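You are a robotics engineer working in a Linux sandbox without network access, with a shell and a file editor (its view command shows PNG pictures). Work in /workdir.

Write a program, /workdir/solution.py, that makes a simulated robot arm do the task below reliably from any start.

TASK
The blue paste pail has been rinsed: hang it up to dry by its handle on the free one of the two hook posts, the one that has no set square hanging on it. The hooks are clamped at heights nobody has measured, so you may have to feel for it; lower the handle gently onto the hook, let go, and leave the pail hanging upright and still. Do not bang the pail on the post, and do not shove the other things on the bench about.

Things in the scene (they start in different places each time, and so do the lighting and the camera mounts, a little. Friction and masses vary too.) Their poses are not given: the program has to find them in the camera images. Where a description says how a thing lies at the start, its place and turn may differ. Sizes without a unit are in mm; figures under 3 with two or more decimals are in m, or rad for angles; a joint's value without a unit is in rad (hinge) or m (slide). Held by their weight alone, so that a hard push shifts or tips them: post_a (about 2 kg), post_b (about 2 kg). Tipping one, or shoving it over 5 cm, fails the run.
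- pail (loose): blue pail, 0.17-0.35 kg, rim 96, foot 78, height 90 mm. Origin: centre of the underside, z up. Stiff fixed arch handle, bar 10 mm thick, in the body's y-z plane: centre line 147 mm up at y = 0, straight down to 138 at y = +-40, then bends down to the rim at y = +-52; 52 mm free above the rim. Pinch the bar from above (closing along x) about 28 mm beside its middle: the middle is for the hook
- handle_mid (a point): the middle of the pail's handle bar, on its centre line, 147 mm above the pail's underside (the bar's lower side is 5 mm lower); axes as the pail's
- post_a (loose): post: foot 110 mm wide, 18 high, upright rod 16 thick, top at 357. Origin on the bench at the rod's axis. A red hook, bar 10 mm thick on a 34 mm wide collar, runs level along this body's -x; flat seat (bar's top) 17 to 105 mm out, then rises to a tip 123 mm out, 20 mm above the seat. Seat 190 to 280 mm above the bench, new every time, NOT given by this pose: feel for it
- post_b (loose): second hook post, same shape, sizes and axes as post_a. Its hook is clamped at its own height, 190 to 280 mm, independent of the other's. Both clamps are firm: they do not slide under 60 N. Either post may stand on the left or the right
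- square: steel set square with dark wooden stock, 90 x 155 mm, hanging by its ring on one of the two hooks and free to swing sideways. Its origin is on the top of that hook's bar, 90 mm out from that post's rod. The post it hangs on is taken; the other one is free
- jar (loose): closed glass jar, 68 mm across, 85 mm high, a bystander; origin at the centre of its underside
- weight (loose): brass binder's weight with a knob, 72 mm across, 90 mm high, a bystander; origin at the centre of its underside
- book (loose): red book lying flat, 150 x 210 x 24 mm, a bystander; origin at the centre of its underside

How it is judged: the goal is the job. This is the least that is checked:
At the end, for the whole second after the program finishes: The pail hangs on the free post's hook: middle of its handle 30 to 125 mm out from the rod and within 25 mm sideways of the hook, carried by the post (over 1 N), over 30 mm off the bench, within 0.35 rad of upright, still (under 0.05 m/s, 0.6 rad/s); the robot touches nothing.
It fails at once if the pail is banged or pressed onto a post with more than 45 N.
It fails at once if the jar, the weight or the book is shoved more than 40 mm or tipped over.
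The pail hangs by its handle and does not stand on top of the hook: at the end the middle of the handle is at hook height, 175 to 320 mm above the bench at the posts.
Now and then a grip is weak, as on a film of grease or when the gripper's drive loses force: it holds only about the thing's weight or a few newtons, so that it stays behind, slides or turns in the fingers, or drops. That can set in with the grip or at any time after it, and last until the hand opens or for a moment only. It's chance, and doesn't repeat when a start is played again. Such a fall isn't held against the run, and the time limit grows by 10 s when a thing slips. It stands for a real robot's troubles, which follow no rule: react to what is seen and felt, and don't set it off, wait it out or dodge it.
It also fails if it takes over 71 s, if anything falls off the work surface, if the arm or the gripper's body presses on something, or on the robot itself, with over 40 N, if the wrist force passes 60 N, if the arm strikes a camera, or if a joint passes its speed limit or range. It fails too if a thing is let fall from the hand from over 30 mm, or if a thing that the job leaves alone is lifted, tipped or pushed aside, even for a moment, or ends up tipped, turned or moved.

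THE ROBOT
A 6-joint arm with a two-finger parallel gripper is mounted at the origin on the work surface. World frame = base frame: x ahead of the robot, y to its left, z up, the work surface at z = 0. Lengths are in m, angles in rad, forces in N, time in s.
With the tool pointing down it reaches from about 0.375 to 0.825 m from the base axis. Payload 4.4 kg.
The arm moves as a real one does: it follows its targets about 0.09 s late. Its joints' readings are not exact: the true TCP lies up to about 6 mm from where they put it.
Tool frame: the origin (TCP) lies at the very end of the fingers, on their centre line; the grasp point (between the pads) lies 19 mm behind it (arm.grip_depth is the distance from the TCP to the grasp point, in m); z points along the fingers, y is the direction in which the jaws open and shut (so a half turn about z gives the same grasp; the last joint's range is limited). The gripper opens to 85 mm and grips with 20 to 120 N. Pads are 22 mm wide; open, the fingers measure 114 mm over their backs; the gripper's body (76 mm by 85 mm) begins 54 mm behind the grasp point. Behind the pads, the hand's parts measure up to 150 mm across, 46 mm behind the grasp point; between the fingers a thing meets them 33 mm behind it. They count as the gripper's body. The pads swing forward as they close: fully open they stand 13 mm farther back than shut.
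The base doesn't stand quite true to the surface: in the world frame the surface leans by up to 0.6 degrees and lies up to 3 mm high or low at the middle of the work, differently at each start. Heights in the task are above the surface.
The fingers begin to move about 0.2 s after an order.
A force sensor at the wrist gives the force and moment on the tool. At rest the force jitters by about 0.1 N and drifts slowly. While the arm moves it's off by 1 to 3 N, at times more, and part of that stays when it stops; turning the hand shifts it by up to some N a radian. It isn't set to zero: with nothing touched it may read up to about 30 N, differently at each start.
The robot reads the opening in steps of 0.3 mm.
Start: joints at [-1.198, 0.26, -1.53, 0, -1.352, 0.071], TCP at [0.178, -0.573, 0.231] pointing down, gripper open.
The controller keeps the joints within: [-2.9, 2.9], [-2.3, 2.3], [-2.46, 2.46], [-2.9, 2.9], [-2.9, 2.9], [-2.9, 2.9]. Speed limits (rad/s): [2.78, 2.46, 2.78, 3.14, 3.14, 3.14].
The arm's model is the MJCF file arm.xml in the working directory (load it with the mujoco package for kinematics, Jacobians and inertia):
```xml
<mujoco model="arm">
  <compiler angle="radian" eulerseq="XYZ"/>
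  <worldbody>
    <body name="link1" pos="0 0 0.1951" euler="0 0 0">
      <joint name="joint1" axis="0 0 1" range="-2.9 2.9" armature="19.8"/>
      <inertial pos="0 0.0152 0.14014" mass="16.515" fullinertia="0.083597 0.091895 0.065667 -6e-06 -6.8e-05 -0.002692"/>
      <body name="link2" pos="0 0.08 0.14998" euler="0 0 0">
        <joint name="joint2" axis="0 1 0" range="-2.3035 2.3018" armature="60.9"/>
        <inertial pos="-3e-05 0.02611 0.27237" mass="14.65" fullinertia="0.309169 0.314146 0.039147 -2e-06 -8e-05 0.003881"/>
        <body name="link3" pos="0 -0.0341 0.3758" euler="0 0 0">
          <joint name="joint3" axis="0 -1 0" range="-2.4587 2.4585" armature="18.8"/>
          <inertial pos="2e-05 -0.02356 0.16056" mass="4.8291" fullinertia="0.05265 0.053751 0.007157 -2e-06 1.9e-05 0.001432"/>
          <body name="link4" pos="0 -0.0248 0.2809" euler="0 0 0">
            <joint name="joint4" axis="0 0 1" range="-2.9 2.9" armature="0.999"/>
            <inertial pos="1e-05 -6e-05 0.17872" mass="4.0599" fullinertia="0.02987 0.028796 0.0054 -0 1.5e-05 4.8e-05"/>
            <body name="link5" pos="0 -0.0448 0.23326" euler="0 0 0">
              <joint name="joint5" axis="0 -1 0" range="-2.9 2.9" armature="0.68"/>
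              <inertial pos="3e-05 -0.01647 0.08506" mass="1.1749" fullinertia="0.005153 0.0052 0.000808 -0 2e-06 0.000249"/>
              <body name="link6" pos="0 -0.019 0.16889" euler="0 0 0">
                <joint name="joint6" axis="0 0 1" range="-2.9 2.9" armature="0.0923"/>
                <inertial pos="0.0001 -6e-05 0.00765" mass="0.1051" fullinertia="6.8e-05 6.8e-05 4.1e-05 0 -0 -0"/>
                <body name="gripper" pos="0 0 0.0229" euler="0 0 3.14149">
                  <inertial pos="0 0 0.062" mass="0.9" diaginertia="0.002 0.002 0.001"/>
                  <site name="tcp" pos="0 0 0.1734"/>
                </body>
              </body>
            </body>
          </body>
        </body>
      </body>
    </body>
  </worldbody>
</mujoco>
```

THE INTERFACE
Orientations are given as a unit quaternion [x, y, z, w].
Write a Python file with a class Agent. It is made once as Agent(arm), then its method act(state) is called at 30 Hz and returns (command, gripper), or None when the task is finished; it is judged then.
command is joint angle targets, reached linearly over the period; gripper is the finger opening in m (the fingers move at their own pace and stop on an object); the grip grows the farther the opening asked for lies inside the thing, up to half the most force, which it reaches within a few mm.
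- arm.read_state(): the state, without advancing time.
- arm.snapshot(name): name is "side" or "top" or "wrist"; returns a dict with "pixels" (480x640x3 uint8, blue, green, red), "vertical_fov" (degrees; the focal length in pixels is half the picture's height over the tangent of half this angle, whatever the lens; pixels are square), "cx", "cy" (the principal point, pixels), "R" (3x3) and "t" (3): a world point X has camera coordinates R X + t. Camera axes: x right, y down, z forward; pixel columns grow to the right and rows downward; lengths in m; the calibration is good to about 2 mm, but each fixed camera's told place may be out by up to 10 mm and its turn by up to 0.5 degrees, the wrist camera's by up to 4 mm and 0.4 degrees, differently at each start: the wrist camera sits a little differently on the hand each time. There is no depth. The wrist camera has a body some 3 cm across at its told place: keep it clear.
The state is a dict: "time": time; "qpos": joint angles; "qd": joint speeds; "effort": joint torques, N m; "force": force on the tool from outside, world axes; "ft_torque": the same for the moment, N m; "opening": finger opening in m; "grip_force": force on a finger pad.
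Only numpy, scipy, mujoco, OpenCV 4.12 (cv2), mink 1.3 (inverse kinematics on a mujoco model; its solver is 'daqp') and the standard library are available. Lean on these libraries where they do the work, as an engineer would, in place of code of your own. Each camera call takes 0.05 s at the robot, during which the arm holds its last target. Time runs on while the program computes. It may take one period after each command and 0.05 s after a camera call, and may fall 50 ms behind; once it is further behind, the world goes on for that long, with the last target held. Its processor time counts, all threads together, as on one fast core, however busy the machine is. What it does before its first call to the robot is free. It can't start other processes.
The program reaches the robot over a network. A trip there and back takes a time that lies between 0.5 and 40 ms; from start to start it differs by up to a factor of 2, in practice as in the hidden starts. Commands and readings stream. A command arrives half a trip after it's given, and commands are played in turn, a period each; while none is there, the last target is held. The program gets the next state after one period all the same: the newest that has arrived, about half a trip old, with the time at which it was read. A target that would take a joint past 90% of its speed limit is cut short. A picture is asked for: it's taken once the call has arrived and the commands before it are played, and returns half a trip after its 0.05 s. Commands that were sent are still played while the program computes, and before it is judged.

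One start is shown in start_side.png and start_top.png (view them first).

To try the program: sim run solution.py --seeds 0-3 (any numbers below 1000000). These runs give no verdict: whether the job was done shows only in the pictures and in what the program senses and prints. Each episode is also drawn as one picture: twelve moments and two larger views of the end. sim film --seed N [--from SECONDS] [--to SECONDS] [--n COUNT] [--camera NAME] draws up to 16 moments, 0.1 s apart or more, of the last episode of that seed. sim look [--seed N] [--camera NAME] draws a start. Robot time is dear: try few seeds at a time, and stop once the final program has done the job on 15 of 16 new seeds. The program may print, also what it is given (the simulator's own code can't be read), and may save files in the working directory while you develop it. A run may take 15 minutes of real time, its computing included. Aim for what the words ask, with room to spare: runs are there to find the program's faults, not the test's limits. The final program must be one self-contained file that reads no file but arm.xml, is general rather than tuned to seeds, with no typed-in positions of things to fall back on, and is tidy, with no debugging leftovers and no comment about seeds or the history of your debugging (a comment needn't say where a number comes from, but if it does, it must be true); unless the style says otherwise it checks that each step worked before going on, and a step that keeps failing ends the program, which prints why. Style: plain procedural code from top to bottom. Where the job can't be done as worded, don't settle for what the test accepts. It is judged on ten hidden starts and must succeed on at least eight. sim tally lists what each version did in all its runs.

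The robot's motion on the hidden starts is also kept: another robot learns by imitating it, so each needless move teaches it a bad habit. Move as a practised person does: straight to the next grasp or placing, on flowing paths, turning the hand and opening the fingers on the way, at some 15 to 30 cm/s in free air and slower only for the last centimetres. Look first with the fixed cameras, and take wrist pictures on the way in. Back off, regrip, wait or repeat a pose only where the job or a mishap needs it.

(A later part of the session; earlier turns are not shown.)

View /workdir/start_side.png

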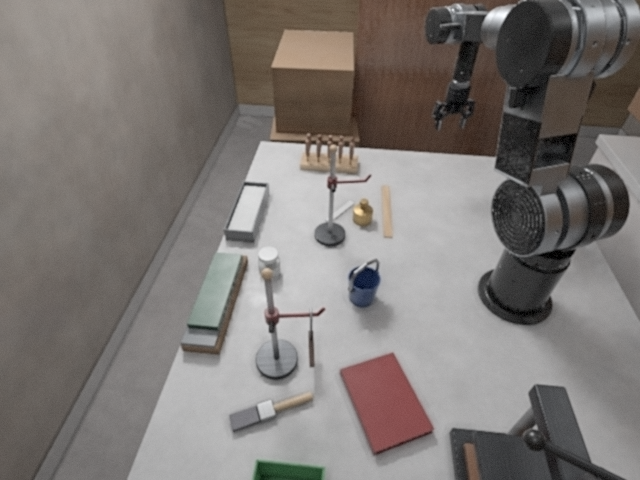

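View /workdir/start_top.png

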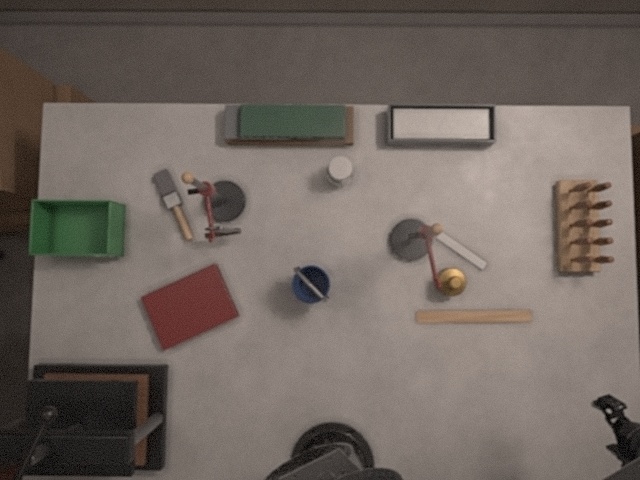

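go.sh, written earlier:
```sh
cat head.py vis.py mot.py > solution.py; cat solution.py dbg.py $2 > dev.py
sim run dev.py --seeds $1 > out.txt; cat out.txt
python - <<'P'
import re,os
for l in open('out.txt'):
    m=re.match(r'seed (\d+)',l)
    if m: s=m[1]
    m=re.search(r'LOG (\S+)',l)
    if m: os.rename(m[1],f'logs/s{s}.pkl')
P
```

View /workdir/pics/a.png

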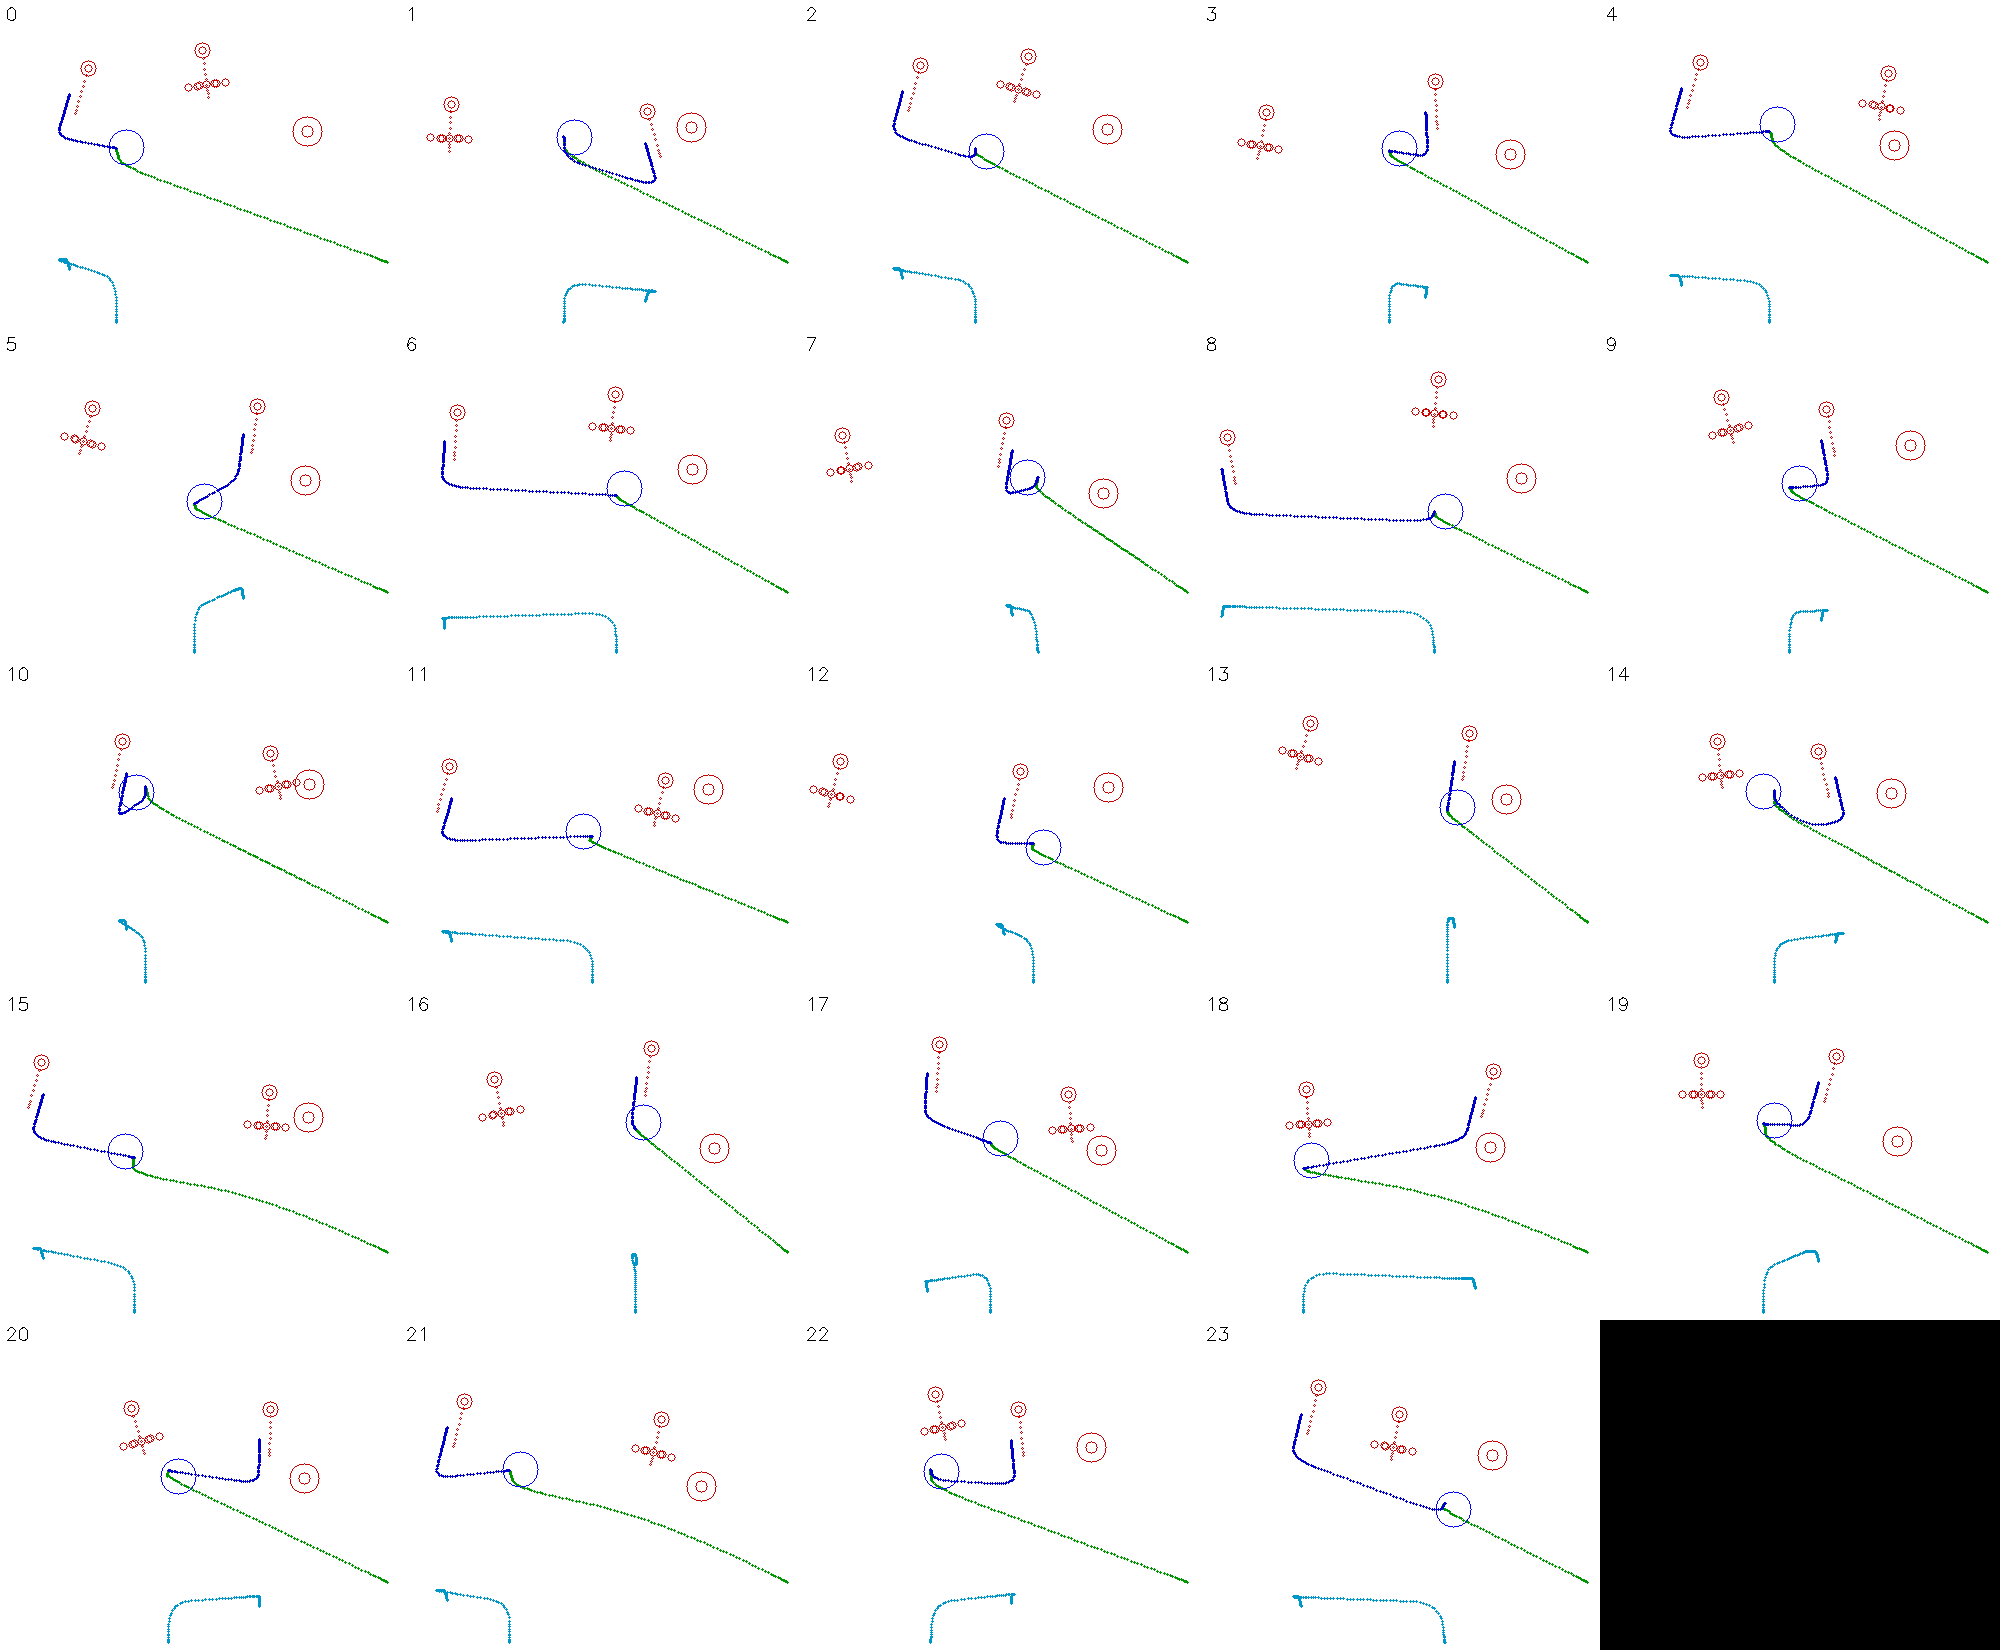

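```bash
cd /workdir; python - <<'E'
s=open('head.py').read()
s=s.replace('HANG_OUT = 0.082','HANG_OUT = 0.090').replace('0.020, 0.070, 0.030','0.020, 0.068, 0.028').replace('[0.000, 0, 0.072,','[0.000, 0, 0.074,').replace('OPEN, SHUT = 0.042, 0.0','OPEN, LOOSE, SHUT = 0.042, 0.030, 0.0')
open('head.py','w').write(s)
s=open('mot.py').read()
s=s.replace('''    """The cost, in metres of path, of passing closer to something than the margin."""
    short = np.maximum(1 - room / MARGIN, 0) ** 2
    return short.max() + short.mean()''','''    """Zero for poses that keep the margin, one for poses that touch."""
    return np.mean(np.maximum(1 - room / MARGIN, 0) ** 3)''')
s=s.replace(''', held=None, unchecked=0.0):
    """The shortest roomy path among the options, each a list of corners. The last
    `unchecked` metres are meant to pass close to something."""''',''', held=None):
    """The shortest roomy path among the options, each a list of corners."""''')
s=s.replace("cuts, 36, steady","cuts, 48, steady")
s=s.replace("path = paths[k][path_run(paths[k]) <= length - unchecked]","path = paths[k]")
s=s.replace("best = min(best, (length + crowding(clearance(path, balls, held)) + 5 * inside_reach, k))","cost = length * (1 + 30 * crowding(clearance(path, balls, held))) + 5 * inside_reach\n        best = min(best, (cost, k))")
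s=s.replace("cost = crowding(clearance(way_in, balls)) + 0.3","cost = 5 * crowding(clearance(way_in, balls)) + 0.3").replace("crowding(2.5 * clearance(hands, balls))","crowding(3 * clearance(hands, balls))")
a=s.index("    inside = hand_at(0.105");b=s.index("# ---------------------------------------------------------------- moving")
s=s[:a]+'''    mouth, inside = hand_at(0.15, THREAD_LIFT)[:3], hand_at(0.108, THREAD_LIFT)[:3]
    fronts = [hand_at(out, THREAD_LIFT + extra)[:3] for out, extra in ((0.2, 0), (0.23, 0), (0.21, 0.025))]
    for back, bow, front in itertools.product((0, 0.03, 0.06), (0, 0.04, 0.08, 0.13), fronts):
        lifted = start[:3] + back * toward_base(start[:3]) + UP * max(0.105, 0.7 * (front[2] - start[2]))
        middle = (lifted + front) / 2
        options.append([lifted, middle + bow * toward_base(middle), front, mouth, inside])
    return best_path(start, goal, options, [(0.06, 0.08), (1, 1), (0.08, 1), (1, 0.01), (0.012, 1)],
                     (0.02, 0.125), obstacle_balls(scene), invert(grip))


'''+s[b:]
s=s.replace("yield from move_fingers(robot, OPEN)","yield from move_fingers(robot, LOOSE)")
open('mot.py','w').write(s)
E
python t2.py; bash go.sh 0-1
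```

```text
0 [0.027 0.007 0.034] [1.571 0.    0.   ] yaw -1.37 -1.86 clear 0.070 0.033 0.009 T 4.0 3.6 err 0.0000 [2.152 2.482] 0.932753299422604
1 [0.028 0.007 0.035] [1.571 0.    0.   ] yaw -1.53 -1.29 clear 0.053 0.030 0.009 T 3.7 3.6 err 0.0000 [2.048 1.644] 0.8955399403156461
2 [0.027 0.007 0.033] [1.571 0.    0.   ] yaw -1.73 -1.83 clear 0.090 0.027 0.009 T 3.6 3.5 err 0.0000 [2.066 2.272] 0.9806664050634106
3 [0.026 0.007 0.034] [1.571 0.    0.   ] yaw -1.20 -1.52 clear 0.049 0.033 0.009 T 3.4 3.0 err 0.0000 [2.052 1.348] 0.677857845969933
4 [0.028 0.007 0.034] [1.571 0.    0.   ] yaw -0.77 -1.84 clear 0.113 0.026 0.009 T 3.7 3.5 err 0.0000 [2.01  2.364] 1.9685998023803397
5 [0.027 0.007 0.035] [1.571 0.    0.   ] yaw -1.29 -1.70 clear 0.107 0.035 0.009 T 3.3 3.2 err 0.0000 [2.162 1.456] 0.7122908691682628
6 [0.028 0.008 0.034] [1.571 0.    0.   ] yaw -0.80 -1.64 clear 0.080 0.024 0.009 T 3.2 4.2 err 0.0000 [2.072 2.331] 1.3147238828899988
7 [0.026 0.007 0.033] [ 1.571  0.    -0.22 ] yaw 1.38 1.40 clear 0.037 0.023 0.006 T 3.4 3.0 err 0.0000 [1.913 1.935] 1.3440980774565714
8 [0.024 0.008 0.029] [1.571 0.    0.   ] yaw -1.44 -1.39 clear 0.153 0.026 0.009 T 2.9 4.4 err 0.0000 [2.14  2.217] 0.7709316578633252
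9 [0.021 0.005 0.027] [1.571 0.    0.   ] yaw -1.00 -1.40 clear 0.047 0.033 0.009 T 3.4 3.0 err 0.0000 [2.08 1.23] 0.6973502832195766
10 [0.022 0.006 0.029] [ 1.571 -0.2   -0.   ] yaw 2.05 1.36 clear 0.033 0.029 0.009 T 4.1 3.0 err 0.0000 [2.183 1.975] 1.9755324200033808
11 [0.022 0.006 0.029] [1.571 0.    0.   ] yaw -2.18 -1.85 clear 0.040 0.024 0.009 T 3.5 4.1 err 0.0000 [2.135 2.679] 1.3213476070974806
12 [0.021 0.005 0.027] [1.571 0.    0.   ] yaw -1.78 -1.78 clear 0.027 0.020 0.009 T 2.9 3.0 err 0.0000 [2.155 1.709] 1.0679142724742807
13 [0.021 0.008 0.028] [1.571 0.    0.   ] yaw -1.17 -1.71 clear 0.018 0.018 0.009 T 3.0 3.0 err 0.0000 [1.896 1.424] 1.2935953016246393
14 [0.021 0.006 0.027] [1.571 0.    0.   ] yaw 1.50 1.80 clear 0.033 0.019 0.009 T 3.8 3.5 err 0.0000 [2.045 2.12 ] 0.9940258592480633
15 [0.021 0.005 0.027] [1.571 0.    0.   ] yaw -2.27 -1.85 clear 0.098 0.033 0.009 T 4.0 4.1 err 0.0000 [2.171 2.75 ] 1.3276230200562122
16 [0.021 0.005 0.027] [1.571 0.    0.   ] yaw -0.78 -1.69 clear 0.023 0.023 0.009 T 3.1 3.1 err 0.0000 [1.889 1.485] 1.542305644397568
17 [0.022 0.005 0.027] [1.571 0.    0.   ] yaw -0.99 -1.63 clear 0.076 0.033 0.009 T 3.4 3.6 err 0.0000 [2.079 1.938] 1.2014010145790843
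18 [0.022 0.01  0.029] [1.571 0.    0.   ] yaw -0.65 -1.82 clear 0.020 0.016 0.009 T 4.1 4.1 err 0.0000 [2.173 1.469] 0.776490529005738
19 [0.022 0.005 0.028] [1.571 0.    0.   ] yaw -1.15 -1.84 clear 0.062 0.032 0.009 T 3.7 3.6 err 0.0000 [2.03  1.743] 0.7040172230205863
20 [0.021 0.005 0.028] [1.571 0.    0.   ] yaw -1.98 -1.59 clear 0.030 0.030 0.009 T 3.6 3.5 err 0.0000 [2.089 2.08 ] 1.2145082961187015
21 [0.021 0.005 0.027] [1.571 0.    0.   ] yaw -1.32 -1.82 clear 0.095 0.033 0.009 T 4.1 3.6 err 0.0000 [2.168 2.545] 1.0066238340660671
22 [0.021 0.005 0.027] [1.571 0.2   0.   ] yaw -1.66 -1.47 clear 0.034 0.030 0.009 T 3.9 3.5 err 0.0000 [2.294 2.084] 1.175933792890549
23 [0.022 0.005 0.028] [1.571 0.    0.   ] yaw -2.09 -1.80 clear 0.116 0.027 0.009 T 2.9 4.1 err 0.0000 [2.117 2.255] 1.3945222068095375
seed 0: ran (12.84 s)
  peaks (forces smoothed over 0.04 s; joint_speed as a share of its limit): {'wrist_N': 8.37, 'joint_speed': 0.3}
  printed:
    plan [0.4808 0.1137 0.     3.343  0.     0.    ] [ 0.     -0.028   0.1247  1.5708  0.      0.    ] 3.141592653589793 [ 0.6873  0.2142  0.2761 -0.2957]
    pail 2.9833 [ 0.4776  0.117  -0.0006  3.3386  0.      0.    ] 0.47126436781609193
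    pail 3.5833 [0.4754 0.1159 0.0048 3.341  0.     0.    ] 0.5
    grip 4.8833 0.008150000000000001 58.40061888098717
    hook 6.5083 [ 0.6848  0.2155  0.2814 -0.2814] 0.2857142857142857 held [ 0.0017 -0.0005  0.003 ] 0.6623376623376623
    hook 6.8417 [ 0.683   0.2147  0.2833 -0.2818] 0.3877551020408163 held [ 0.0015 -0.0005  0.0015] 0.7142857142857143
    hook 7.2 [ 0.6829  0.2143  0.2832 -0.2853] 0.4965986394557823 held [ 0.0014 -0.0005  0.0019] 0.7142857142857143
    touch 9.6667 -0.009291303544033902
    LOG logs/758608690214.pkl end 11.525
seed 1: ran (12.21 s)
  peaks (forces smoothed over 0.04 s; joint_speed as a share of its limit): {'wrist_N': 12.59, 'joint_speed': 0.29}
  printed:
    plan [ 0.5068 -0.0124  0.      3.186   0.      0.    ] [ 0.     -0.028   0.1247  1.5708  0.      0.    ] 3.141592653589793 [ 0.5732 -0.2042  0.1929  0.2819]
    pail 2.65 [ 0.5217 -0.0216  0.0003  3.1922  0.      0.    ] 0.5
    pail 3.2417 [ 0.5203 -0.0223  0.0023  3.1828  0.      0.    ] 0.6766467065868264
    grip 4.5333 0.007824000000000001 58.48884075880051
    hook 6.1667 [ 0.5878 -0.2198  0.1908  0.2645] 0.6122448979591837 held [-0.0015 -0.0005 -0.0003] 0.6973684210526315
    hook 6.5 [ 0.5863 -0.2196  0.1955  0.2604] 0.4897959183673469 held [-0.0016 -0.0005 -0.0004] 0.7236842105263158
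    hook 6.825 [ 0.586  -0.2194  0.1957  0.2627] 0.5034013605442177 held [-0.0015 -0.0004 -0.0004] 0.6973684210526315
    touch 9.0583 -0.006225303850599051
    LOG logs/756336324883.pkl end 10.9
seed 0 drawn, picture: /workdir/pics/film_28_0.png
seed 1 drawn, picture: /workdir/pics/film_28_1.png
2 run
```

View /workdir/pics/film_28_0.png

```bash
cd /workdir; cat > w.py <<'E'
from u import *
import sys
L=pickle.load(open(f'logs/s{sys.argv[1]}.pkl','rb'))
ims=[]
for n,k,r in L['shots'][3:]:
    im=r['pixels'].copy();cv2.putText(im,'%s %.2f'%(n,L['st'][k-1]['time']),(5,20),0,.7,(0,255,0),2);ims.append(im)
cv2.imwrite('pics/a.png',grid(ims[:12],3))
np.set_printoptions(precision=3,suppress=True,linewidth=200)
if len(sys.argv)>2:
  for s,c,t in list(zip(L['st'],L['cmd'],L['cpu']))[::int(sys.argv[4])]:
    if float(sys.argv[2])<s['time']<float(sys.argv[3]): print('%.2f'%s['time'],c[0][:4],c[1],s['force']-L['st'][0]['force'],s['ft_torque']-L['st'][0]['ft_torque'],'%.4f %.1f cpu %.3f'%(s['opening'],s['grip_force'],t))
E
python w.py 0 3.4 12 2
```

View /workdir/pics/a.png

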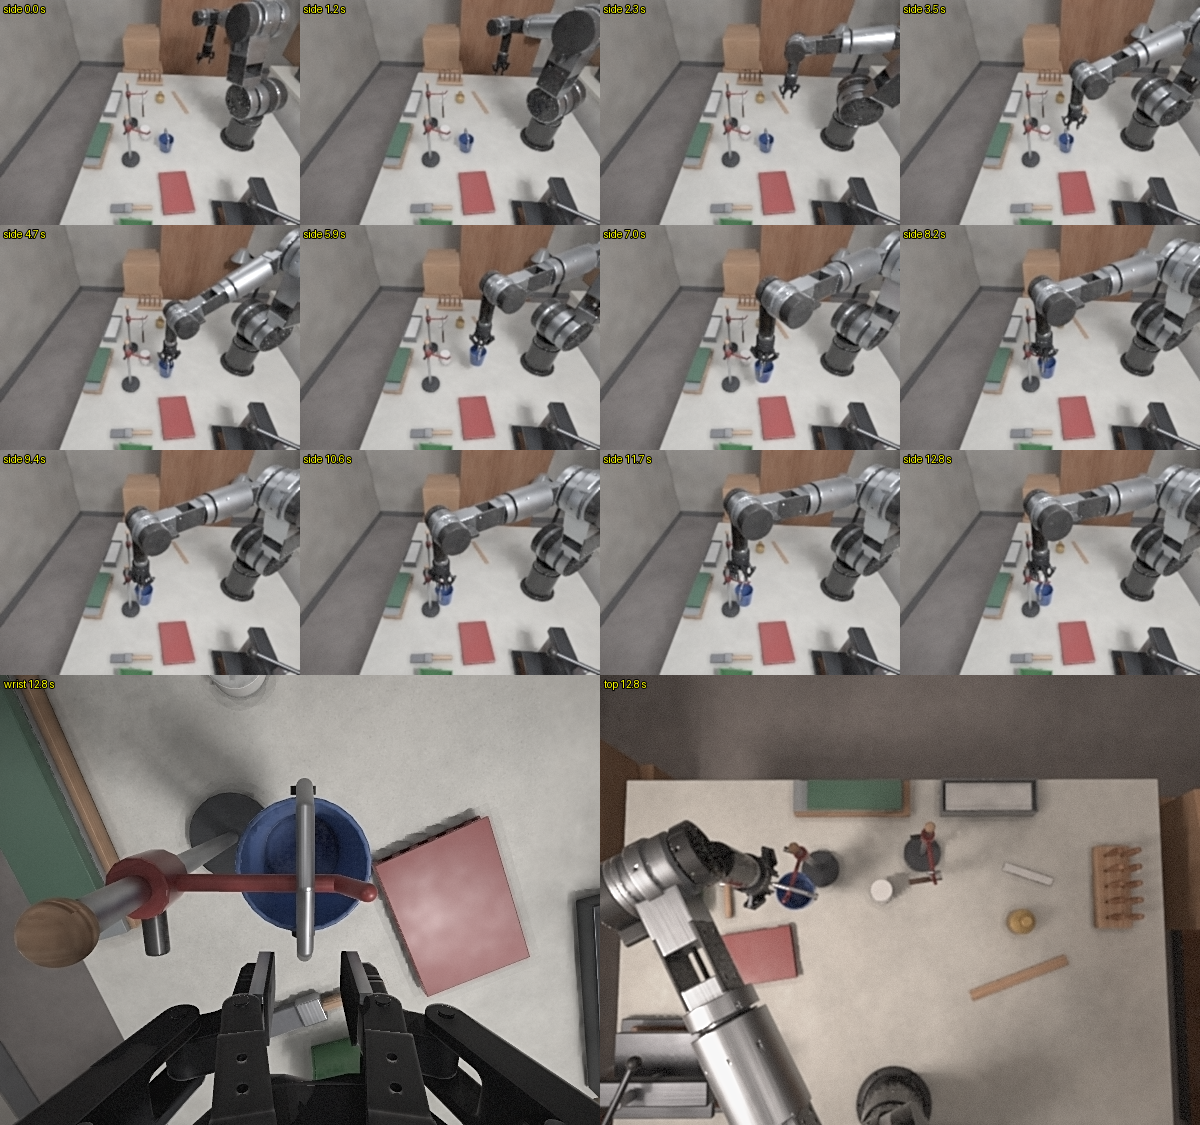

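```text
3.45 [ 0.458  0.14   0.187 -1.374] 0.042 [-0.128  0.501  0.862] [ 0.077 -0.002  0.022] 0.0421 0.0 cpu 0.000
3.52 [ 0.462  0.141  0.179 -1.374] 0.042 [ 0.377  0.979 -0.071] [ 0.092 -0.005  0.002] 0.0421 0.0 cpu 0.000
3.58 [ 0.465  0.142  0.172 -1.373] 0.042 [0.369 0.53  0.273] [ 0.105 -0.025  0.013] 0.0421 0.0 cpu 0.042
3.72 [ 0.467  0.143  0.166 -1.373] 0.042 [-0.282 -0.079 -0.95 ] [ 0.043 -0.     0.003] 0.0421 0.0 cpu 0.001
3.78 [ 0.469  0.143  0.161 -1.372] 0.042 [-0.174 -0.467 -0.144] [ 0.045 -0.002  0.008] 0.0421 0.0 cpu 0.000
3.85 [ 0.47   0.143  0.155 -1.372] 0.042 [ 0.286 -0.036  0.139] [ 0.049 -0.011  0.004] 0.0421 0.0 cpu 0.000
3.92 [ 0.47   0.143  0.15  -1.372] 0.042 [ 0.345  0.306 -0.17 ] [ 0.052 -0.008  0.005] 0.0421 0.0 cpu 0.000
3.98 [ 0.47   0.143  0.145 -1.372] 0.042 [-0.113  0.105  0.397] [ 0.046 -0.002  0.014] 0.0421 0.0 cpu 0.000
4.05 [ 0.47   0.143  0.14  -1.371] 0.042 [ 0.172 -0.047 -0.093] [0.045 0.003 0.025] 0.0421 0.0 cpu 0.000
4.12 [ 0.47   0.143  0.135 -1.371] 0.042 [ 0.767 -0.302  0.399] [ 0.032 -0.018  0.013] 0.0421 0.0 cpu 0.000
4.18 [ 0.47   0.143  0.132 -1.371] 0.042 [ 0.558 -0.478  0.083] [ 0.044 -0.016  0.014] 0.0421 0.0 cpu 0.000
4.25 [ 0.47   0.143  0.13  -1.371] 0.042 [ 0.313 -0.284  0.076] [ 0.045 -0.006  0.012] 0.0421 0.0 cpu 0.000
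4.32 [ 0.47   0.143  0.129 -1.371] 0.042 [ 0.02   0.152 -0.493] [0.046 0.003 0.015] 0.0421 0.0 cpu 0.000
4.38 [ 0.47   0.143  0.129 -1.371] 0.0 [-0.41   0.047 -0.588] [0.044 0.005 0.006] 0.0421 0.0 cpu 0.000
4.45 [ 0.47   0.143  0.129 -1.371] 0.0 [ 0.089  0.197 -0.394] [ 0.054 -0.001  0.015] 0.0421 0.0 cpu 0.000
4.52 [ 0.47   0.143  0.129 -1.371] 0.0 [ 0.127  0.096 -0.079] [ 0.051 -0.02   0.016] 0.0421 0.0 cpu 0.000
4.58 [ 0.47   0.143  0.129 -1.371] 0.0 [ 0.289  0.139 -0.09 ] [ 0.047 -0.018  0.013] 0.0408 0.0 cpu 0.000
4.65 [ 0.47   0.143  0.129 -1.371] 0.0 [ 0.281  0.234 -0.082] [ 0.05  -0.008  0.02 ] 0.0313 0.0 cpu 0.000
4.72 [ 0.47   0.143  0.129 -1.371] 0.0 [ 0.16   0.148 -0.068] [ 0.052 -0.017  0.011] 0.0212 0.0 cpu 0.000
4.78 [ 0.47   0.143  0.129 -1.371] 0.0 [0.457 0.644 0.78 ] [ 0.156 -0.118  0.009] 0.0111 0.4 cpu 0.000
4.85 [ 0.47   0.143  0.129 -1.371] 0.0 [ 0.082 -0.363 -1.189] [-0.013  0.019  0.002] 0.0082 58.4 cpu 0.000
4.97 [ 0.47   0.143  0.13  -1.371] 0.0 [ 0.047 -0.117 -1.326] [0.003 0.016 0.004] 0.0082 58.4 cpu 0.000
5.04 [ 0.469  0.143  0.132 -1.371] 0.0 [-0.14  -0.311 -1.117] [-0.004  0.003 -0.003] 0.0082 58.4 cpu 0.000
5.11 [ 0.468  0.143  0.135 -1.371] 0.0 [-0.127 -0.45  -2.261] [-0.04   0.015  0.004] 0.0082 58.4 cpu 0.000
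5.17 [ 0.467  0.142  0.142 -1.371] 0.0 [-0.238 -0.368 -4.1  ] [0.169 0.046 0.01 ] 0.0082 58.3 cpu 0.000
5.24 [ 0.465  0.142  0.151 -1.372] 0.0 [ 1.219 -0.053 -4.099] [ 0.199 -0.168  0.024] 0.0082 58.4 cpu 0.001
5.31 [ 0.462  0.141  0.162 -1.374] 0.0 [ 0.505 -0.308 -4.958] [ 0.188 -0.017  0.008] 0.0082 58.4 cpu 0.001
5.38 [ 0.458  0.14   0.177 -1.383] 0.0 [ 0.115  0.346 -4.26 ] [ 0.165 -0.005  0.008] 0.0082 58.4 cpu 0.000
5.44 [ 0.454  0.139  0.193 -1.399] 0.0 [-0.15   0.218 -4.099] [ 0.181 -0.013  0.011] 0.0082 58.4 cpu 0.000
5.51 [ 0.449  0.139  0.21  -1.423] 0.0 [-0.163 -0.556 -3.877] [ 0.172 -0.017  0.015] 0.0082 58.4 cpu 0.000
5.58 [ 0.442  0.14   0.227 -1.452] 0.0 [-0.063  0.153 -3.514] [ 0.184 -0.032  0.004] 0.0082 58.4 cpu 0.000
5.64 [ 0.433  0.145  0.24  -1.483] 0.0 [-0.065 -0.768 -3.375] [ 0.08  -0.072  0.014] 0.0082 58.4 cpu 0.000
5.71 [ 0.423  0.152  0.251 -1.516] 0.0 [ 1.175 -1.716 -2.089] [ 0.084 -0.066  0.014] 0.0082 58.4 cpu 0.000
5.78 [ 0.413  0.16   0.257 -1.548] 0.0 [ 1.02  -1.573 -2.03 ] [ 0.066 -0.077  0.029] 0.0082 58.4 cpu 0.000
5.84 [ 0.405  0.17   0.261 -1.579] 0.0 [ 0.656 -1.52  -3.122] [0.072 0.039 0.026] 0.0082 58.4 cpu 0.000
5.91 [ 0.401  0.182  0.266 -1.611] 0.0 [ 0.623 -0.813 -2.336] [0.124 0.029 0.027] 0.0082 58.4 cpu 0.000
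5.97 [ 0.402  0.197  0.27  -1.645] 0.0 [ 0.715 -0.496 -1.419] [0.177 0.    0.034] 0.0082 58.4 cpu 0.001
6.04 [ 0.406  0.212  0.274 -1.684] 0.0 [-0.062 -0.734 -2.806] [0.144 0.129 0.023] 0.0082 58.4 cpu 0.000
6.11 [ 0.414  0.228  0.278 -1.723] 0.0 [-1.382 -0.853 -3.835] [0.093 0.273 0.015] 0.0082 58.4 cpu 0.000
6.17 [ 0.423  0.243  0.281 -1.761] 0.0 [-1.694 -0.927 -2.521] [0.141 0.191 0.022] 0.0082 58.4 cpu 0.001
6.24 [ 0.433  0.257  0.284 -1.793] 0.0 [-1.054 -0.261 -2.648] [0.208 0.079 0.023] 0.0082 58.4 cpu 0.001
6.31 [ 0.443  0.269  0.286 -1.818] 0.0 [-0.578 -0.567 -2.882] [ 0.261 -0.013  0.036] 0.0082 58.4 cpu 0.001
6.38 [ 0.453  0.279  0.289 -1.836] 0.0 [ 0.994  0.314 -3.267] [ 0.311 -0.051  0.031] 0.0082 58.4 cpu 0.000
6.44 [ 0.462  0.287  0.29  -1.85 ] 0.0 [ 0.327  0.551 -3.826] [ 0.329 -0.078  0.025] 0.0082 58.4 cpu 0.001
6.51 [ 0.472  0.293  0.292 -1.857] 0.0 [-0.514 -0.046 -3.952] [ 0.326 -0.075  0.027] 0.0082 58.4 cpu 0.034
6.64 [ 0.482  0.296  0.293 -1.857] 0.0 [ 2.291  0.53  -3.195] [ 0.407 -0.289  0.039] 0.0082 58.4 cpu 0.000
6.71 [ 0.491  0.297  0.294 -1.856] 0.0 [ 0.515 -0.752 -4.031] [ 0.174 -0.052  0.032] 0.0082 58.4 cpu 0.000
6.78 [ 0.499  0.297  0.295 -1.855] 0.0 [-0.843 -0.313 -3.874] [ 0.322  0.128 -0.004] 0.0082 58.4 cpu 0.000
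6.84 [ 0.506  0.296  0.295 -1.853] 0.0 [ 0.551 -0.137 -2.602] [ 0.284 -0.025  0.024] 0.0082 58.4 cpu 0.038
6.97 [ 0.513  0.294  0.296 -1.853] 0.0 [ 1.607  0.026 -2.639] [ 0.288 -0.231  0.049] 0.0082 58.4 cpu 0.000
7.03 [ 0.519  0.292  0.296 -1.853] 0.0 [ 0.9   -0.338 -3.53 ] [ 0.325 -0.083  0.027] 0.0082 58.4 cpu 0.000
7.10 [ 0.525  0.29   0.297 -1.853] 0.0 [ 0.039  0.114 -3.545] [0.267 0.032 0.013] 0.0082 58.4 cpu 0.001
7.17 [ 0.531  0.288  0.297 -1.853] 0.0 [ 0.379  0.193 -2.958] [ 0.241 -0.039  0.03 ] 0.0082 58.4 cpu 0.000
7.30 [ 0.537  0.286  0.297 -1.854] 0.0 [ 1.639 -0.76  -2.936] [ 0.196 -0.211  0.036] 0.0082 58.4 cpu 0.000
7.37 [ 0.543  0.284  0.297 -1.855] 0.0 [ 1.015  0.312 -3.417] [ 0.319 -0.148  0.031] 0.0082 58.4 cpu 0.000
7.43 [ 0.549  0.283  0.297 -1.855] 0.0 [-0.103  0.1   -3.672] [0.261 0.017 0.009] 0.0082 58.4 cpu 0.000
7.50 [ 0.555  0.281  0.297 -1.856] 0.0 [ 0.091 -0.243 -3.475] [ 0.271 -0.033  0.036] 0.0082 58.4 cpu 0.000
7.57 [ 0.561  0.279  0.297 -1.856] 0.0 [ 0.625 -0.124 -3.589] [ 0.25  -0.073  0.019] 0.0082 58.4 cpu 0.000
7.63 [ 0.566  0.278  0.297 -1.856] 0.0 [ 0.58  -0.266 -3.242] [ 0.267 -0.108  0.029] 0.0082 58.4 cpu 0.000
7.70 [ 0.571  0.276  0.297 -1.856] 0.0 [ 0.691 -0.049 -3.474] [ 0.264 -0.11   0.023] 0.0082 58.4 cpu 0.000
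7.77 [ 0.577  0.275  0.297 -1.856] 0.0 [ 0.604 -0.069 -3.312] [ 0.265 -0.114  0.031] 0.0082 58.4 cpu 0.001
7.83 [ 0.581  0.273  0.296 -1.856] 0.0 [ 0.644 -0.048 -3.337] [ 0.263 -0.091  0.024] 0.0082 58.4 cpu 0.000
7.90 [ 0.585  0.272  0.293 -1.856] 0.0 [ 0.545  0.12  -3.231] [ 0.246 -0.093  0.021] 0.0082 58.4 cpu 0.000
7.97 [ 0.588  0.271  0.291 -1.856] 0.0 [ 0.856 -0.202 -3.102] [ 0.268 -0.134  0.027] 0.0082 58.4 cpu 0.001
8.03 [ 0.591  0.27   0.288 -1.856] 0.0 [ 0.914 -0.5   -3.266] [ 0.267 -0.147  0.032] 0.0082 58.4 cpu 0.000
8.10 [ 0.594  0.27   0.286 -1.856] 0.0 [ 1.099  0.039 -2.98 ] [ 0.272 -0.145  0.025] 0.0082 58.4 cpu 0.001
8.17 [ 0.596  0.269  0.283 -1.856] 0.0 [-0.293 -0.667 -3.247] [ 0.208 -0.03   0.017] 0.0082 58.4 cpu 0.001
8.23 [ 0.598  0.269  0.281 -1.856] 0.0 [ 0.827 -0.071 -3.135] [ 0.298 -0.14   0.027] 0.0082 58.4 cpu 0.000
8.30 [ 0.599  0.268  0.279 -1.856] 0.0 [ 0.94  -0.439 -3.546] [ 0.243 -0.096  0.031] 0.0082 58.4 cpu 0.000
8.37 [ 0.601  0.268  0.276 -1.856] 0.0 [ 0.521 -0.682 -3.627] [ 0.268 -0.102  0.023] 0.0082 58.4 cpu 0.000
8.43 [ 0.602  0.267  0.274 -1.856] 0.0 [ 0.368 -0.579 -3.268] [ 0.253 -0.101  0.029] 0.0082 58.4 cpu 0.000
8.50 [ 0.603  0.267  0.273 -1.856] 0.0 [ 0.863 -0.062 -3.356] [ 0.274 -0.104  0.028] 0.0082 58.4 cpu 0.000
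8.57 [ 0.604  0.267  0.271 -1.856] 0.0 [ 0.932 -0.254 -3.542] [ 0.263 -0.102  0.023] 0.0082 58.4 cpu 0.000
8.63 [ 0.604  0.267  0.271 -1.856] 0.0 [ 0.869 -0.699 -3.928] [ 0.266 -0.101  0.024] 0.0082 58.4 cpu 0.000
8.70 [ 0.604  0.267  0.271 -1.856] 0.0 [ 0.831 -0.444 -3.521] [ 0.266 -0.112  0.02 ] 0.0082 58.4 cpu 0.000
8.77 [ 0.604  0.267  0.27  -1.856] 0.0 [ 0.888 -0.317 -3.778] [ 0.253 -0.101  0.022] 0.0082 58.4 cpu 0.000
8.83 [ 0.604  0.267  0.269 -1.856] 0.0 [ 0.511 -0.252 -3.41 ] [ 0.261 -0.08   0.023] 0.0082 58.4 cpu 0.001
8.90 [ 0.604  0.267  0.268 -1.856] 0.0 [ 0.53  -0.317 -3.462] [ 0.266 -0.088  0.022] 0.0082 58.4 cpu 0.000
8.97 [ 0.604  0.267  0.267 -1.856] 0.0 [ 0.404 -0.518 -3.117] [ 0.254 -0.083  0.026] 0.0082 58.4 cpu 0.000
9.03 [ 0.604  0.267  0.267 -1.856] 0.0 [ 0.628 -0.46  -2.993] [ 0.247 -0.082  0.011] 0.0082 58.4 cpu 0.000
9.10 [ 0.604  0.267  0.266 -1.856] 0.0 [ 0.441 -0.193 -3.376] [ 0.255 -0.073  0.025] 0.0082 58.4 cpu 0.000
9.17 [ 0.604  0.267  0.265 -1.856] 0.0 [ 0.723 -0.27  -3.245] [ 0.265 -0.078  0.021] 0.0082 58.4 cpu 0.000
9.23 [ 0.604  0.267  0.264 -1.856] 0.0 [ 0.703 -0.152 -3.174] [ 0.268 -0.117  0.033] 0.0082 58.4 cpu 0.000
9.30 [ 0.604  0.267  0.263 -1.856] 0.0 [ 0.741 -0.407 -3.399] [ 0.252 -0.093  0.029] 0.0082 58.4 cpu 0.000
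9.37 [ 0.604  0.267  0.263 -1.856] 0.0 [ 0.86  -0.297 -3.584] [ 0.259 -0.075  0.026] 0.0082 58.4 cpu 0.000
9.43 [ 0.604  0.267  0.262 -1.856] 0.0 [ 0.636 -0.334 -3.334] [ 0.253 -0.062  0.025] 0.0082 58.4 cpu 0.000
9.50 [ 0.604  0.267  0.261 -1.856] 0.0 [ 0.445 -0.328 -3.594] [ 0.256 -0.074  0.034] 0.0082 58.4 cpu 0.000
9.57 [ 0.604  0.267  0.26  -1.856] 0.0 [ 0.783 -0.334 -3.057] [ 0.252 -0.088  0.019] 0.0082 58.4 cpu 0.000
9.63 [ 0.604  0.267  0.259 -1.856] 0.0 [ 0.895  0.037 -1.669] [ 0.305 -0.081  0.015] 0.0082 58.6 cpu 0.000
9.70 [ 0.604  0.267  0.262 -1.856] 0.03 [ 0.352 -0.436  4.348] [0.01  0.028 0.015] 0.0082 59.2 cpu 0.017
9.83 [ 0.604  0.267  0.262 -1.856] 0.03 [ 0.705 -0.023  8.567] [ 0.006 -0.005  0.019] 0.0082 59.6 cpu 0.000
9.90 [ 0.604  0.267  0.262 -1.856] 0.03 [0.746 0.251 8.364] [ 0.002 -0.002  0.025] 0.0082 59.6 cpu 0.000
9.97 [ 0.604  0.267  0.262 -1.856] 0.03 [0.641 0.012 8.182] [ 0.003 -0.004  0.024] 0.0082 59.6 cpu 0.000
10.03 [ 0.604  0.267  0.262 -1.856] 0.03 [ 0.741 -0.322 -0.327] [ 0.143 -0.058  0.024] 0.0140 0.0 cpu 0.000
10.10 [ 0.604  0.267  0.262 -1.856] 0.03 [ 0.622 -0.401  0.318] [ 0.163 -0.067  0.024] 0.0238 0.0 cpu 0.000
10.17 [ 0.604  0.267  0.262 -1.856] 0.03 [ 0.466 -0.264  0.215] [ 0.149 -0.067  0.022] 0.0300 0.0 cpu 0.000
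10.23 [ 0.604  0.267  0.262 -1.856] 0.03 [ 0.681 -0.344  0.075] [ 0.156 -0.067  0.022] 0.0300 0.0 cpu 0.001
10.30 [ 0.604  0.267  0.263 -1.856] 0.03 [ 0.69  -0.417  0.179] [ 0.151 -0.063  0.027] 0.0300 0.0 cpu 0.000
10.37 [ 0.604  0.267  0.265 -1.856] 0.03 [ 0.491 -0.268  0.167] [ 0.156 -0.062  0.028] 0.0300 0.0 cpu 0.001
10.43 [ 0.604  0.267  0.271 -1.856] 0.03 [ 1.246 -0.154 -0.006] [ 0.173 -0.091  0.021] 0.0300 0.0 cpu 0.000
10.50 [ 0.604  0.267  0.279 -1.856] 0.03 [ 0.612 -0.375 -0.157] [ 0.152 -0.059  0.017] 0.0300 0.0 cpu 0.000
10.57 [ 0.604  0.267  0.288 -1.856] 0.03 [ 0.409 -0.742 -0.802] [ 0.15  -0.066  0.013] 0.0300 0.0 cpu 0.000
10.63 [ 0.604  0.267  0.298 -1.856] 0.03 [ 1.031 -1.105 -0.556] [ 0.159 -0.073  0.028] 0.0300 0.0 cpu 0.000
10.70 [ 0.604  0.267  0.307 -1.856] 0.03 [ 1.375 -0.658  0.187] [ 0.164 -0.078  0.022] 0.0300 0.0 cpu 0.000
10.77 [ 0.604  0.267  0.314 -1.856] 0.03 [ 0.196 -0.617  0.28 ] [ 0.166 -0.075  0.031] 0.0300 0.0 cpu 0.001
10.83 [ 0.604  0.267  0.319 -1.856] 0.03 [ 0.484 -0.635  0.009] [ 0.159 -0.078  0.017] 0.0300 0.0 cpu 0.000
10.90 [ 0.604  0.267  0.321 -1.856] 0.03 [ 1.238 -0.525  0.653] [ 0.159 -0.07   0.03 ] 0.0300 0.0 cpu 0.000
10.97 [ 0.604  0.267  0.322 -1.856] 0.03 [ 0.861 -0.095  0.743] [ 0.158 -0.065  0.02 ] 0.0300 0.0 cpu 0.000
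11.03 [ 0.604  0.267  0.322 -1.856] 0.03 [ 0.735 -0.486  0.789] [ 0.157 -0.058  0.029] 0.0300 0.0 cpu 0.008
11.23 [ 0.604  0.267  0.322 -1.856] 0.03 [ 0.716 -0.132 -0.152] [ 0.15  -0.054  0.027] 0.0300 0.0 cpu 0.009
11.43 [ 0.604  0.267  0.322 -1.856] 0.03 [ 0.621 -0.013 -0.043] [ 0.158 -0.05   0.023] 0.0300 0.0 cpu 0.012
```

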